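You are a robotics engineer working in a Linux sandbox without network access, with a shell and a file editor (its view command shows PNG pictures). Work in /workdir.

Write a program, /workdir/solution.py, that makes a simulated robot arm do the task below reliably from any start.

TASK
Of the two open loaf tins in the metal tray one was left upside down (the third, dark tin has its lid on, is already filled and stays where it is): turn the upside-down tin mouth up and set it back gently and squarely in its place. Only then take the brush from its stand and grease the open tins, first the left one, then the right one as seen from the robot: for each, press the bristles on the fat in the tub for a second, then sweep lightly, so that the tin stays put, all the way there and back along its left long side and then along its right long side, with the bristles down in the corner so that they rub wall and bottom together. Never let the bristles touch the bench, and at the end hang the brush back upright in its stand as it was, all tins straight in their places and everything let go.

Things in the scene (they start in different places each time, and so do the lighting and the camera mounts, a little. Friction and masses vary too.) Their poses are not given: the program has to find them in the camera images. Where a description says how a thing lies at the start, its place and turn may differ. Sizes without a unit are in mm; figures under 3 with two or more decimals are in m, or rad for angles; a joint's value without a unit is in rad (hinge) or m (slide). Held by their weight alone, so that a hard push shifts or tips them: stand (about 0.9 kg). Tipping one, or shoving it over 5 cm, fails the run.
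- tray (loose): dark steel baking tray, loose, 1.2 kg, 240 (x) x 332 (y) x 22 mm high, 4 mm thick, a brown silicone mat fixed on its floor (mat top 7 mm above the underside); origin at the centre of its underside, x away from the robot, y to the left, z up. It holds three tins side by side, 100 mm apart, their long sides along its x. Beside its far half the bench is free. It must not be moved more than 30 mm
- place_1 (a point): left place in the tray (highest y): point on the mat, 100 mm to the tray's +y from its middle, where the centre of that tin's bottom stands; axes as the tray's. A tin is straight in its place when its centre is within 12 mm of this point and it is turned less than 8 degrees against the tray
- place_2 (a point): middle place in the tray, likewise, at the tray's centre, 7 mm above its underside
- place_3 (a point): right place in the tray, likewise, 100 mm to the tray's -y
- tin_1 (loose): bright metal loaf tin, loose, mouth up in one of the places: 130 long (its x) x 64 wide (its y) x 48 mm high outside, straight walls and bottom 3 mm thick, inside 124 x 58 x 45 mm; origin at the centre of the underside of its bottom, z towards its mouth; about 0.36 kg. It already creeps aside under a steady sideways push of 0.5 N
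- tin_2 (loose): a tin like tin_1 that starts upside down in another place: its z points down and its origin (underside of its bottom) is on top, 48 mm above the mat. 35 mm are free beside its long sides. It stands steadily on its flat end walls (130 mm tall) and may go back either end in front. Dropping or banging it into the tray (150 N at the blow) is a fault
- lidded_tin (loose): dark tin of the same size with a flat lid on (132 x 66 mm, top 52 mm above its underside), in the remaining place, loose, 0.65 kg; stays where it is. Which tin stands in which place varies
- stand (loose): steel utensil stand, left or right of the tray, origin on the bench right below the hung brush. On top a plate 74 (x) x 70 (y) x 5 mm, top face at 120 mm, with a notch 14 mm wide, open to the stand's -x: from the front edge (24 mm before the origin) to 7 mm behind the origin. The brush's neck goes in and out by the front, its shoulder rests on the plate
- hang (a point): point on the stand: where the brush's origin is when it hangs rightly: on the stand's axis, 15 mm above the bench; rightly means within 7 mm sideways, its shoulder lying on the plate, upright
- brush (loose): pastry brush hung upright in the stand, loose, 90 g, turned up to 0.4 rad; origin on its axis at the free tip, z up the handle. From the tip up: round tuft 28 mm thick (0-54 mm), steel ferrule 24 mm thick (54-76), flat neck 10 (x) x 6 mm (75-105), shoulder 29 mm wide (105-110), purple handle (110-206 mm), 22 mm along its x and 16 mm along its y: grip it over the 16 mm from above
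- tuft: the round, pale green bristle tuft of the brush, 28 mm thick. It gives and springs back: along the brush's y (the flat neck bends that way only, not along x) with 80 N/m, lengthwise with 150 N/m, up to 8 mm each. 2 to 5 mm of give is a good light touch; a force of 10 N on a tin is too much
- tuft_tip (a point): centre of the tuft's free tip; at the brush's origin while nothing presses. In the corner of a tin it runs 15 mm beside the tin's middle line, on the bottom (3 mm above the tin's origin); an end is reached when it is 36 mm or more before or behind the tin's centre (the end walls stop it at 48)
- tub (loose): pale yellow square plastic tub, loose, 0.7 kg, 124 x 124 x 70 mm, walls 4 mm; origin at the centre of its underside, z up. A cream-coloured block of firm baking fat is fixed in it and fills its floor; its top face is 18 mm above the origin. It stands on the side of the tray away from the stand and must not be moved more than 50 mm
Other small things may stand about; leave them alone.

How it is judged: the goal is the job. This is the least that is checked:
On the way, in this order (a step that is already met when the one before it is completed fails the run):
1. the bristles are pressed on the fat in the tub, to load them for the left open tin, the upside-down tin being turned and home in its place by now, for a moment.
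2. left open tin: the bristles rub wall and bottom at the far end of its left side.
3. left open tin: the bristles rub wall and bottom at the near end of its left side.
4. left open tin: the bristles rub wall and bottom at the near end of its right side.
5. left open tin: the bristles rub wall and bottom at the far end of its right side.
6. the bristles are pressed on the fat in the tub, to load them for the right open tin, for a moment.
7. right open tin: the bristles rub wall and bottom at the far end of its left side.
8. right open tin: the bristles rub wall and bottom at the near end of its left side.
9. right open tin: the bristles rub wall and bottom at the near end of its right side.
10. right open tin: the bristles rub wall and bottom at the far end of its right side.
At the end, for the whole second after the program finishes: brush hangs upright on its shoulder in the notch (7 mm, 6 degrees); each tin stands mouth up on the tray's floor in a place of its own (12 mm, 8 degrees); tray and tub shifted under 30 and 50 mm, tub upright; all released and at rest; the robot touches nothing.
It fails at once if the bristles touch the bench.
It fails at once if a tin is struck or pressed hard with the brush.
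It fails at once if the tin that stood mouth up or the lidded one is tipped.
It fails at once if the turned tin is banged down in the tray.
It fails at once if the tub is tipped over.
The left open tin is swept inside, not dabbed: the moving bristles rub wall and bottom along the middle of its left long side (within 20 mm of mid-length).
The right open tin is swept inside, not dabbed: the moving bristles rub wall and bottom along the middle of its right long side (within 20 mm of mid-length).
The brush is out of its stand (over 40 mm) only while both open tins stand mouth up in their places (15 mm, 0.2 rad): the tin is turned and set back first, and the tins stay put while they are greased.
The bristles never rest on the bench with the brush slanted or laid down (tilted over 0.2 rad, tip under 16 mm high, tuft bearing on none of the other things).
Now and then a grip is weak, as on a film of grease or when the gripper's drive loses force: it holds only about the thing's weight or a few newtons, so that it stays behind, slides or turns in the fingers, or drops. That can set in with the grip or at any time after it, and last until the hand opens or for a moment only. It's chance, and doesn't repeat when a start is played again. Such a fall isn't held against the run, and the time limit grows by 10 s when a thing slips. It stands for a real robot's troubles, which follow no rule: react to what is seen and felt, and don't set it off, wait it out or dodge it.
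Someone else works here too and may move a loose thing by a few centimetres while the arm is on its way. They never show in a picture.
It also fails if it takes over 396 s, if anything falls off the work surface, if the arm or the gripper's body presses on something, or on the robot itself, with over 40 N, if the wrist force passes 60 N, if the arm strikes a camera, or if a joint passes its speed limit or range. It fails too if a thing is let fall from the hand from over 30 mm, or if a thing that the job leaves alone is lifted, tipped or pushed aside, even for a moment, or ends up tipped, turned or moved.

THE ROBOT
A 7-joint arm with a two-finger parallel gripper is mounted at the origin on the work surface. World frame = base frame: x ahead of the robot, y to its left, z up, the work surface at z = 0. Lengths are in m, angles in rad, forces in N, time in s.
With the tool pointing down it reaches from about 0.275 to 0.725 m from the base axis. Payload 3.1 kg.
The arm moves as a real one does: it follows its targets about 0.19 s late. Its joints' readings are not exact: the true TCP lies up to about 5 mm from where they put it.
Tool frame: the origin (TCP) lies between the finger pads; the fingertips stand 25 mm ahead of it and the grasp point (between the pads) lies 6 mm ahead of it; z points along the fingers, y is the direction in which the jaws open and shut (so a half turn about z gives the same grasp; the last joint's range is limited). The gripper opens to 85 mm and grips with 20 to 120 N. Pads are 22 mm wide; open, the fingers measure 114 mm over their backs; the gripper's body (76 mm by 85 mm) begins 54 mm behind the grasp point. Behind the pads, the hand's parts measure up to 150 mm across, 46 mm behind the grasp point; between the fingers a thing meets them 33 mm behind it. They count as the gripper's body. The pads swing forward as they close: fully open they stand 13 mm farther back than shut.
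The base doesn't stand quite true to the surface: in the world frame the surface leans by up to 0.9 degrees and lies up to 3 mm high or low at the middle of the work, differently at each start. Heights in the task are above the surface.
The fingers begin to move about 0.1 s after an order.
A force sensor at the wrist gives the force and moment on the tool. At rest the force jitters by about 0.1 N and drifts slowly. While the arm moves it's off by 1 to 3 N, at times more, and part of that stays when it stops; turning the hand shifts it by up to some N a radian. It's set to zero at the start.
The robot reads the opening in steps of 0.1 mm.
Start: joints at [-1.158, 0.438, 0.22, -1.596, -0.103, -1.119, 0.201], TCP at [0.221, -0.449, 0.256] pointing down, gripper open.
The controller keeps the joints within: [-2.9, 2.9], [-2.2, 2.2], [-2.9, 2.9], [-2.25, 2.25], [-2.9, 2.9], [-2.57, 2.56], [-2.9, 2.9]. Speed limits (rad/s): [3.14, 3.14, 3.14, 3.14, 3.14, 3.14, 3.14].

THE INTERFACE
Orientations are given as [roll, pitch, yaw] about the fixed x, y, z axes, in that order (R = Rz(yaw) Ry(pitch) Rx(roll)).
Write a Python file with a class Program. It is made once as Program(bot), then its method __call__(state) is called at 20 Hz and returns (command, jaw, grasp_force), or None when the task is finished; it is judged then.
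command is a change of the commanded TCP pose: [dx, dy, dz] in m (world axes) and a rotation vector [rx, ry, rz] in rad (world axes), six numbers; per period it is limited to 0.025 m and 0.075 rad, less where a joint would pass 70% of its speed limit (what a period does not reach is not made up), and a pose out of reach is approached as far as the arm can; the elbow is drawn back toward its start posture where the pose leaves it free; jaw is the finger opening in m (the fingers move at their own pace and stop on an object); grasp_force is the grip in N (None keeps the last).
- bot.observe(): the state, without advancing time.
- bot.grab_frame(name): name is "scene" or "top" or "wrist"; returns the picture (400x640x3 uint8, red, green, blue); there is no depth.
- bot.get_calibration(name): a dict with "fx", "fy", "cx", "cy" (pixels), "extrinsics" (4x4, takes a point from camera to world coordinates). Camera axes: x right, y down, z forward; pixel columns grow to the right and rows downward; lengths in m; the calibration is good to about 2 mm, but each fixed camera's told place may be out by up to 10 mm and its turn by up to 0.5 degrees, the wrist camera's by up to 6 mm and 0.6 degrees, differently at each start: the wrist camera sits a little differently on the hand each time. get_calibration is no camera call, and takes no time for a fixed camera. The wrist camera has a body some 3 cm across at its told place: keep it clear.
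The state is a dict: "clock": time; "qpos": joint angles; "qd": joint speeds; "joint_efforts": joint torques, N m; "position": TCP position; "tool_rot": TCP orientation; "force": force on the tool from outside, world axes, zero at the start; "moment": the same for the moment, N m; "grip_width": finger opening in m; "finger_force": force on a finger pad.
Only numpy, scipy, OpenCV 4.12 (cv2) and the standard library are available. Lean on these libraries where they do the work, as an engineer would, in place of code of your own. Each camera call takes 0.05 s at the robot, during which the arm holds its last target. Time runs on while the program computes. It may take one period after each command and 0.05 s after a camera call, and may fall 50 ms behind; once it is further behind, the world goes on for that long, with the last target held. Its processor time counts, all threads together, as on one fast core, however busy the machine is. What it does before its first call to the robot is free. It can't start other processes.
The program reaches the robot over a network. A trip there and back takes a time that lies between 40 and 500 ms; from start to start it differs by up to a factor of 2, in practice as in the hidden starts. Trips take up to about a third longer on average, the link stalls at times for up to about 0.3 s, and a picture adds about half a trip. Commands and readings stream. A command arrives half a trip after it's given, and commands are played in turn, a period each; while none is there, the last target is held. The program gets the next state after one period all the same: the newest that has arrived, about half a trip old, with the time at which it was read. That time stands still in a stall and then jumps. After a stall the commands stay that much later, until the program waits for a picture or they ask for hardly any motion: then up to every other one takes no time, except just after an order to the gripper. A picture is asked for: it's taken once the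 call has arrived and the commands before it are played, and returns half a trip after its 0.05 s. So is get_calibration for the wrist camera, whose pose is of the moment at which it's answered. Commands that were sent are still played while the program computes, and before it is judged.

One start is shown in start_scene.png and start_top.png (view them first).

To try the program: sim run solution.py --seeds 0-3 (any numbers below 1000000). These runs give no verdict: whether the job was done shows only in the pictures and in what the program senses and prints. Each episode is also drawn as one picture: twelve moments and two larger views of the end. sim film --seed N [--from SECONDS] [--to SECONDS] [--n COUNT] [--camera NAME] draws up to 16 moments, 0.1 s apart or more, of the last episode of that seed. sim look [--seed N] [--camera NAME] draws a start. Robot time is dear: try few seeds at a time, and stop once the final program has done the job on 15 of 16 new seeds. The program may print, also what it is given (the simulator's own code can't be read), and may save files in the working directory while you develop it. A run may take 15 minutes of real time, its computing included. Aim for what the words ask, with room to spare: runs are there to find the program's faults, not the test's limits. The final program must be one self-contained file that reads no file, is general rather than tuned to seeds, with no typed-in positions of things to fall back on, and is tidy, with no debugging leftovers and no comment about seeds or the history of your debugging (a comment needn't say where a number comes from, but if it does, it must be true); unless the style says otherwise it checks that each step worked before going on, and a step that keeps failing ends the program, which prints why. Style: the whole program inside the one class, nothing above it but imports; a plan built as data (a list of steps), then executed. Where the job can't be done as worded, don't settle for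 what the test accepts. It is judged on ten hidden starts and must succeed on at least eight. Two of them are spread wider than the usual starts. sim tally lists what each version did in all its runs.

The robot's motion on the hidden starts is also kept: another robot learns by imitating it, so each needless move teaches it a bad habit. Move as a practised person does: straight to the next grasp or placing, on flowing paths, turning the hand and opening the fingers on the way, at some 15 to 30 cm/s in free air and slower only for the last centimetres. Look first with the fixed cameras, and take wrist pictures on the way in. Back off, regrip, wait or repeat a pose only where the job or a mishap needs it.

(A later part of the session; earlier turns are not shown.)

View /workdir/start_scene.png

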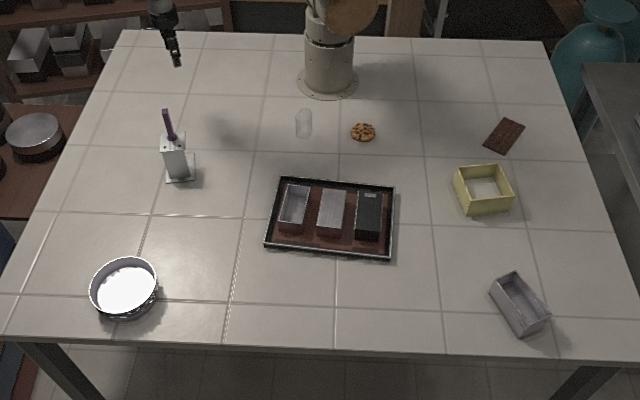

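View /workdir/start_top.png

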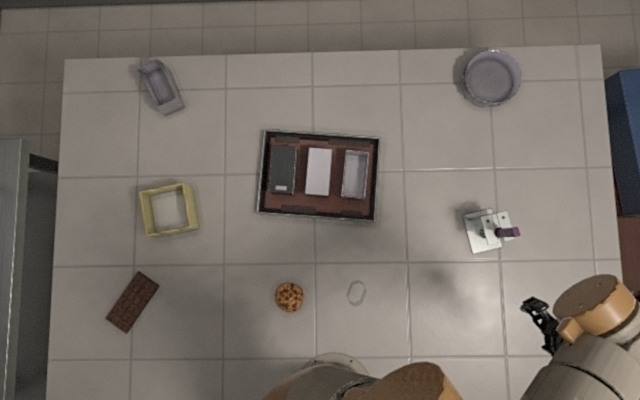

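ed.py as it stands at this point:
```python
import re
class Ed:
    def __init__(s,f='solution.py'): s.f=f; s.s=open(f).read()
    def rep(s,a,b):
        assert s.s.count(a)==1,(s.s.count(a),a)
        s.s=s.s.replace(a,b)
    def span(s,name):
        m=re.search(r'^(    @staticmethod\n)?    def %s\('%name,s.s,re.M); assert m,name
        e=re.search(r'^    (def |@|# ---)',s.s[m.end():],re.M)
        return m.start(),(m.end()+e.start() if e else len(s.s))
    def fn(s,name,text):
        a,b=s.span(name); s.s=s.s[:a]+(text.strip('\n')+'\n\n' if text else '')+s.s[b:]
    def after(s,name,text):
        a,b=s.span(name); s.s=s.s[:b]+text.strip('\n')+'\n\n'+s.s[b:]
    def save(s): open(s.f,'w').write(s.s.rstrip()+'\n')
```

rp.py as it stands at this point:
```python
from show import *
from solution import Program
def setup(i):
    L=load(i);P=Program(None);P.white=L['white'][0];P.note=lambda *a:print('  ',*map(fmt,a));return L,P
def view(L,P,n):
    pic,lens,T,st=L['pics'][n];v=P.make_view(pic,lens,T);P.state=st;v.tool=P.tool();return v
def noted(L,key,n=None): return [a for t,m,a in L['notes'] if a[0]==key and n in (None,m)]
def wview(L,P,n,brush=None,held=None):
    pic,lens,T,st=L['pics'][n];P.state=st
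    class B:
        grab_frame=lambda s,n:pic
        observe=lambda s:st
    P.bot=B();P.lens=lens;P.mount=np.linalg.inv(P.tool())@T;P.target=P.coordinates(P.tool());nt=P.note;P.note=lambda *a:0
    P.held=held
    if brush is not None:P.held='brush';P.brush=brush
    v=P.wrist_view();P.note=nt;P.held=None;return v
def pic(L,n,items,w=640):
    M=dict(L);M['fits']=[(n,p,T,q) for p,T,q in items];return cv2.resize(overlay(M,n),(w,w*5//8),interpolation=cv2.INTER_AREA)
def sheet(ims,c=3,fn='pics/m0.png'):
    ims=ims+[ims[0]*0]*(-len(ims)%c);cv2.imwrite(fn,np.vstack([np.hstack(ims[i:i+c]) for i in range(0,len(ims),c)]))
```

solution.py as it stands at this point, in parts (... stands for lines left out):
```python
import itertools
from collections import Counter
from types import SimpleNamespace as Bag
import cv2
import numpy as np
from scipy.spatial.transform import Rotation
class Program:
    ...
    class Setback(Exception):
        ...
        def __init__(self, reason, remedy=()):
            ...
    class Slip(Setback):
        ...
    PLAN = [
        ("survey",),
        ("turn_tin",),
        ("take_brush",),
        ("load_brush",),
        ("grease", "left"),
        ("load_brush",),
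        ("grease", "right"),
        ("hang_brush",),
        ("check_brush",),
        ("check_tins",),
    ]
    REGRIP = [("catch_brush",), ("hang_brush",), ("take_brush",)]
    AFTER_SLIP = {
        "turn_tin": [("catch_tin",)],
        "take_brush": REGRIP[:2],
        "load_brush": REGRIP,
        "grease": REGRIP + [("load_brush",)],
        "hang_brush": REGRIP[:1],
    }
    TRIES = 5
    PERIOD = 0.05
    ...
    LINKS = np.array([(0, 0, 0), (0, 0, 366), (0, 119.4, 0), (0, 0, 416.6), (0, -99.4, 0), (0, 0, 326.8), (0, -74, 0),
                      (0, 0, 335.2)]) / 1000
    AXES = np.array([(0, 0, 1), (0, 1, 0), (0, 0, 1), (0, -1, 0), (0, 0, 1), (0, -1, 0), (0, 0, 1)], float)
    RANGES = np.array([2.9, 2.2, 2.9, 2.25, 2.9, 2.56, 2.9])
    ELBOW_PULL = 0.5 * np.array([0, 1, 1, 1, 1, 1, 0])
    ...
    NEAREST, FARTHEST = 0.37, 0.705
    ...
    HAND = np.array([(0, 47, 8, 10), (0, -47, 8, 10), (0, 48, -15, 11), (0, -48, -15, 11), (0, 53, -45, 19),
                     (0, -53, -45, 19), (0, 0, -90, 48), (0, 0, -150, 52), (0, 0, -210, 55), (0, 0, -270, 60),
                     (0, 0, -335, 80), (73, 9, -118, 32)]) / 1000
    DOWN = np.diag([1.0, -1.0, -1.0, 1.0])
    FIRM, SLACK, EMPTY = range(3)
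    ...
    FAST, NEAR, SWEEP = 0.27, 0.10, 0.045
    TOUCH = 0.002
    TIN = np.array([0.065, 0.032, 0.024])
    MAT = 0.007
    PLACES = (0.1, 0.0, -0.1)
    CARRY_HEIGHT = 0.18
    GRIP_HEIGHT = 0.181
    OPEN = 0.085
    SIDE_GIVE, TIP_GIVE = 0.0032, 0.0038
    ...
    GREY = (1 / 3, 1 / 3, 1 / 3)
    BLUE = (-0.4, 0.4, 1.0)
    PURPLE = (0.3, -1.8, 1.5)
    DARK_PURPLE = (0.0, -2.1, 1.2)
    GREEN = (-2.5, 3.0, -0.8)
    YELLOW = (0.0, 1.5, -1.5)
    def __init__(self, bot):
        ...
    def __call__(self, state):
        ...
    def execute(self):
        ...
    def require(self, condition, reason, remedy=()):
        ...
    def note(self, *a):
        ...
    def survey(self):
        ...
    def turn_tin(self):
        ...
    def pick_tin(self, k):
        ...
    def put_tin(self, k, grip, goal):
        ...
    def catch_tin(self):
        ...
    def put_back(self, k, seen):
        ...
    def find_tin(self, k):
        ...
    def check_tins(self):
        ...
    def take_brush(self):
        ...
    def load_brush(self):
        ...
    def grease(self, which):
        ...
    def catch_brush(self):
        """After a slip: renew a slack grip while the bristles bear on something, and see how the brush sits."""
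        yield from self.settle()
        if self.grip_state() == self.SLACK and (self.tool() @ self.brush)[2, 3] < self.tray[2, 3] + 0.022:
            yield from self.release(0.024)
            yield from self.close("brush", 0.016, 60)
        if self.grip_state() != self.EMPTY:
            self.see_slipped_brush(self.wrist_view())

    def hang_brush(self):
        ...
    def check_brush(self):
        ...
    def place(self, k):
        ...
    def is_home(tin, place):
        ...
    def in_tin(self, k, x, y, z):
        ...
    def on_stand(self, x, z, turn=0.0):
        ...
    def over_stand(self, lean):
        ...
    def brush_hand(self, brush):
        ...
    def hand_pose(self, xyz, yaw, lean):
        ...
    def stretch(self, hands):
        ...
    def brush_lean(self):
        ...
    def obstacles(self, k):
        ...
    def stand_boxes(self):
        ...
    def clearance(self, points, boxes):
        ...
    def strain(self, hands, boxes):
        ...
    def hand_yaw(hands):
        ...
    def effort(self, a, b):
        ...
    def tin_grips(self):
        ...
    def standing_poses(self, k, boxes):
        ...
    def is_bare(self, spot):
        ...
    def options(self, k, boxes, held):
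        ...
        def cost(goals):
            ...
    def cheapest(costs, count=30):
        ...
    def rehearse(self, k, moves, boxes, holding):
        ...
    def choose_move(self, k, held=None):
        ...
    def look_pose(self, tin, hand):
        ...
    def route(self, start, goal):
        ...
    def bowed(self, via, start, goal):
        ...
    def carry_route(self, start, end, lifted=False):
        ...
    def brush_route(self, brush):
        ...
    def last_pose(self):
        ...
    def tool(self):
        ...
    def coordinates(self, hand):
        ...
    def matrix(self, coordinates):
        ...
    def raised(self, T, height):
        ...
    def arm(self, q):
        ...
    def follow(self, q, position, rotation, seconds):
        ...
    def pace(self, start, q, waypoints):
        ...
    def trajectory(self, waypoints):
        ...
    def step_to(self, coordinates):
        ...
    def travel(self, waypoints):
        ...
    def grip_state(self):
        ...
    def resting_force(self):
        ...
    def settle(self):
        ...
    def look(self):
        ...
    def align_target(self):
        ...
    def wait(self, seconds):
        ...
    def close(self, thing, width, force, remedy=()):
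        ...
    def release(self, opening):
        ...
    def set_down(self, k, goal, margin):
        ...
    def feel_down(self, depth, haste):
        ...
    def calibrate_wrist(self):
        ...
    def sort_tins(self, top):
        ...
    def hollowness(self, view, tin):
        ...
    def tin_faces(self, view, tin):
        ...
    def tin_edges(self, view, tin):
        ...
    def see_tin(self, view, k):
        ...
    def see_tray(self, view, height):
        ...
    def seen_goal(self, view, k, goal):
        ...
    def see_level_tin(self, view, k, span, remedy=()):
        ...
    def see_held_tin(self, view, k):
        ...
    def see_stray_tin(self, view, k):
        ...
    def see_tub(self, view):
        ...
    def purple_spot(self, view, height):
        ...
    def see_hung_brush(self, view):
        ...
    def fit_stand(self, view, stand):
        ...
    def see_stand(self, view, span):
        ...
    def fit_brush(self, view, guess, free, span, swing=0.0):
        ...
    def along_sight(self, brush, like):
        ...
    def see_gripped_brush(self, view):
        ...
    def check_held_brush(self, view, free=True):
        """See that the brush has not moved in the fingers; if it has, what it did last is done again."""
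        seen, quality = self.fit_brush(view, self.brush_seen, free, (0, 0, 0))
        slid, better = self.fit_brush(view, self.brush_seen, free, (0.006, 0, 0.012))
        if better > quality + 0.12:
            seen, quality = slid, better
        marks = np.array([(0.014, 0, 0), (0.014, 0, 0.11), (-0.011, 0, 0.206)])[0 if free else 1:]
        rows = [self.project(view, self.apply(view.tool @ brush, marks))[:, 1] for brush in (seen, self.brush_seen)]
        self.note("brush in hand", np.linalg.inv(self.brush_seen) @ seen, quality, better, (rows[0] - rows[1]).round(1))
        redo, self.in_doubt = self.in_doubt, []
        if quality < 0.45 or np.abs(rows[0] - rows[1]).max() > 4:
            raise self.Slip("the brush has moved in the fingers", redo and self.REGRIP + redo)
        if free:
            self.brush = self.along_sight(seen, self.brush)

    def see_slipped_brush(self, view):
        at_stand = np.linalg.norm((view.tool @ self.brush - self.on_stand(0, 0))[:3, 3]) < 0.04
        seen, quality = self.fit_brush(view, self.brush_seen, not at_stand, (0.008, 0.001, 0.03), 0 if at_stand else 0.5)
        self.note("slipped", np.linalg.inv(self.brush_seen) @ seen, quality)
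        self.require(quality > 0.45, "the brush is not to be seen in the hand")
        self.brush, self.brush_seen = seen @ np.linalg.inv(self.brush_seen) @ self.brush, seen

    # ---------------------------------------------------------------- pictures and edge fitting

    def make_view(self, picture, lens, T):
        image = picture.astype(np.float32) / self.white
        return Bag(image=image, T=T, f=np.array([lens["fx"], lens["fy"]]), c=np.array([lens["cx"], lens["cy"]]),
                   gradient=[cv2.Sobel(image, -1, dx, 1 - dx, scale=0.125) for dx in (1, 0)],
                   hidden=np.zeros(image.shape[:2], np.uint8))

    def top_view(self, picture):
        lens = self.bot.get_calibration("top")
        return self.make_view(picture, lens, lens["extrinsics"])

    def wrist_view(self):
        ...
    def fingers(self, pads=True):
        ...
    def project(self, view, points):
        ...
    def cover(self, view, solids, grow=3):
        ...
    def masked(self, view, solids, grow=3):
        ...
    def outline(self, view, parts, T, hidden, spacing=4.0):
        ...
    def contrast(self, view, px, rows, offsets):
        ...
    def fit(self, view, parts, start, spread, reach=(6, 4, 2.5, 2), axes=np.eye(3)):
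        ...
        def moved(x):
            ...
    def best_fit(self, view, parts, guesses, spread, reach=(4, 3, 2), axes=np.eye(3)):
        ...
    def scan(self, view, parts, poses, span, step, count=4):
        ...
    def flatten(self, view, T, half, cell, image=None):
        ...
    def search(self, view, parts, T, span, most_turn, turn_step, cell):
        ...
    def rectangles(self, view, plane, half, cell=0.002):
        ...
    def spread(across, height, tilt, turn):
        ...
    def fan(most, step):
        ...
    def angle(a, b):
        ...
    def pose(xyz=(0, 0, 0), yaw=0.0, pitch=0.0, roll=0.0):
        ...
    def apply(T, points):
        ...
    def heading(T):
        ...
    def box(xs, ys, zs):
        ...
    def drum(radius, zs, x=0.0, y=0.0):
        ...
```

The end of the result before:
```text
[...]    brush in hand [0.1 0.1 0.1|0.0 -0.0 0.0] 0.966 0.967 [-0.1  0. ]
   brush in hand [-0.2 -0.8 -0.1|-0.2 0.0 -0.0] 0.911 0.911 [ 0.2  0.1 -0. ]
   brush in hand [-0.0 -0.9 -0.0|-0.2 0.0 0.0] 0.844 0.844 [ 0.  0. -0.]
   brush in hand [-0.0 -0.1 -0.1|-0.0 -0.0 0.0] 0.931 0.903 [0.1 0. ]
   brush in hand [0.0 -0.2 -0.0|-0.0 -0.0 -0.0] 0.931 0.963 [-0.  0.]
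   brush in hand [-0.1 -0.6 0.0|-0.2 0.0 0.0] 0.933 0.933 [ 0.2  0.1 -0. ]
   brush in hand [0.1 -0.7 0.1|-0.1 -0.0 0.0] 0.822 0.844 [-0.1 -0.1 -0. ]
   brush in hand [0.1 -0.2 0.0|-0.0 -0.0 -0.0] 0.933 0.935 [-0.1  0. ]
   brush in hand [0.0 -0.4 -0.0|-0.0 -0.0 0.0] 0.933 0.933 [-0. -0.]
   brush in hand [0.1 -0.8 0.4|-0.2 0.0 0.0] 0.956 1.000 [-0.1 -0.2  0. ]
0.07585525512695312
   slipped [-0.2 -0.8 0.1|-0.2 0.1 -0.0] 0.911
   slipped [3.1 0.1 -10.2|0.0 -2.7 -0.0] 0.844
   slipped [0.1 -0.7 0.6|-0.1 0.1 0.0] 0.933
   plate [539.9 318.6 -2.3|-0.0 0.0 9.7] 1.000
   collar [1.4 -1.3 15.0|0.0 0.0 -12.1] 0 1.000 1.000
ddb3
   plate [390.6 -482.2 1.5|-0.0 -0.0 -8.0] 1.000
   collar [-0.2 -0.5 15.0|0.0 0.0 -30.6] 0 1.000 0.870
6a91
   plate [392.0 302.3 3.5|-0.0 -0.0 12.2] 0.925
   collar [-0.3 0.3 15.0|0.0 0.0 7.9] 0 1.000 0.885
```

```bash
cd /workdir && python3 - <<'E'
from ed import Ed
e=Ed()
e.fn('see_slipped_brush','''
    def see_slipped_brush(self, view):
        """Find anew how the brush sits in the hand."""
        tip = (view.tool @ self.brush)[:3, 3]
        free = tip[2] > self.tray[2, 3] + 0.045
        seen, quality = self.fit_brush(view, self.brush_seen, free, (0.004, 0.001, 0.03))
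        if quality < 0.75:
            swung, better = self.fit_brush(view, self.brush_seen, free, (0.004, 0.001, 0.03), 0.5)
            if better > quality + 0.08:
                seen, quality = swung, better
        self.note("slipped", np.linalg.inv(self.brush_seen) @ seen, quality)
        self.require(quality > 0.45, "the brush is not to be seen in the hand")
        self.brush, self.brush_seen = seen @ np.linalg.inv(self.brush_seen) @ self.brush, seen
''')
e.rep("np.abs(rows[0] - rows[1]).max() > 4:","np.abs(rows[0] - rows[1]).max() > 3.2:")
e.save()
E
cat > t28.py <<'E'
from rp import *
ims=[]
for id in ['a0c4','9728','ebfb','e9f0','ddb3','6a91']:
    L,P=setup(id)
    P.stand=noted(L,'survey')[0][3];P.tray=noted(L,'tray')[0][1]
    v=wview(L,P,7);b=P.see_hung_brush(v)
    M=dict(L);M['fits']=[(7,[(P.handle[P.handle[:,2]>.2],),(P.handle,),(P.collar,)],b,1)]
    u,w=P.project(v,P.apply(b,(0,0,.15))).astype(int)
    ims+=[overlay(M,7,5,o)[(w-60)*5:(w+60)*5,(u-32)*5:(u+32)*5] for o in (0,1)]
sheet(ims,6)
E
python3 t28.py
```

View /workdir/pics/m0.png

```text
   plate [449.3 -450.2 -5.5|-0.0 -0.0 -10.3] 1.000
   collar [-0.6 0.3 15.0|-0.0 0.0 -16.7] 0 1.000 0.967
   plate [383.5 -375.8 -6.1|0.0 -0.0 -11.7] 1.000
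   collar [-0.4 -0.3 15.0|-0.0 0.0 0.3] 0 0.933 0.931
   plate [381.9 -315.7 -1.0|-0.0 0.0 5.2] 1.000
   collar [-0.0 0.3 15.0|0.0 0.0 -12.2] 0 1.000 1.000
   plate [539.6 318.9 -4.2|-0.0 0.0 9.3] 1.000
   collar [-0.2 0.1 15.0|0.0 -0.0 -12.0] 0 0.938 0.815
   plate [390.6 -482.2 1.5|-0.0 -0.0 -8.0] 1.000
   collar [-0.2 -0.5 15.0|0.0 0.0 -30.6] 0 1.000 0.870
   plate [392.0 302.3 3.5|-0.0 -0.0 12.2] 0.925
   collar [-0.3 0.3 15.0|0.0 0.0 7.9] 0 1.000 0.885
```

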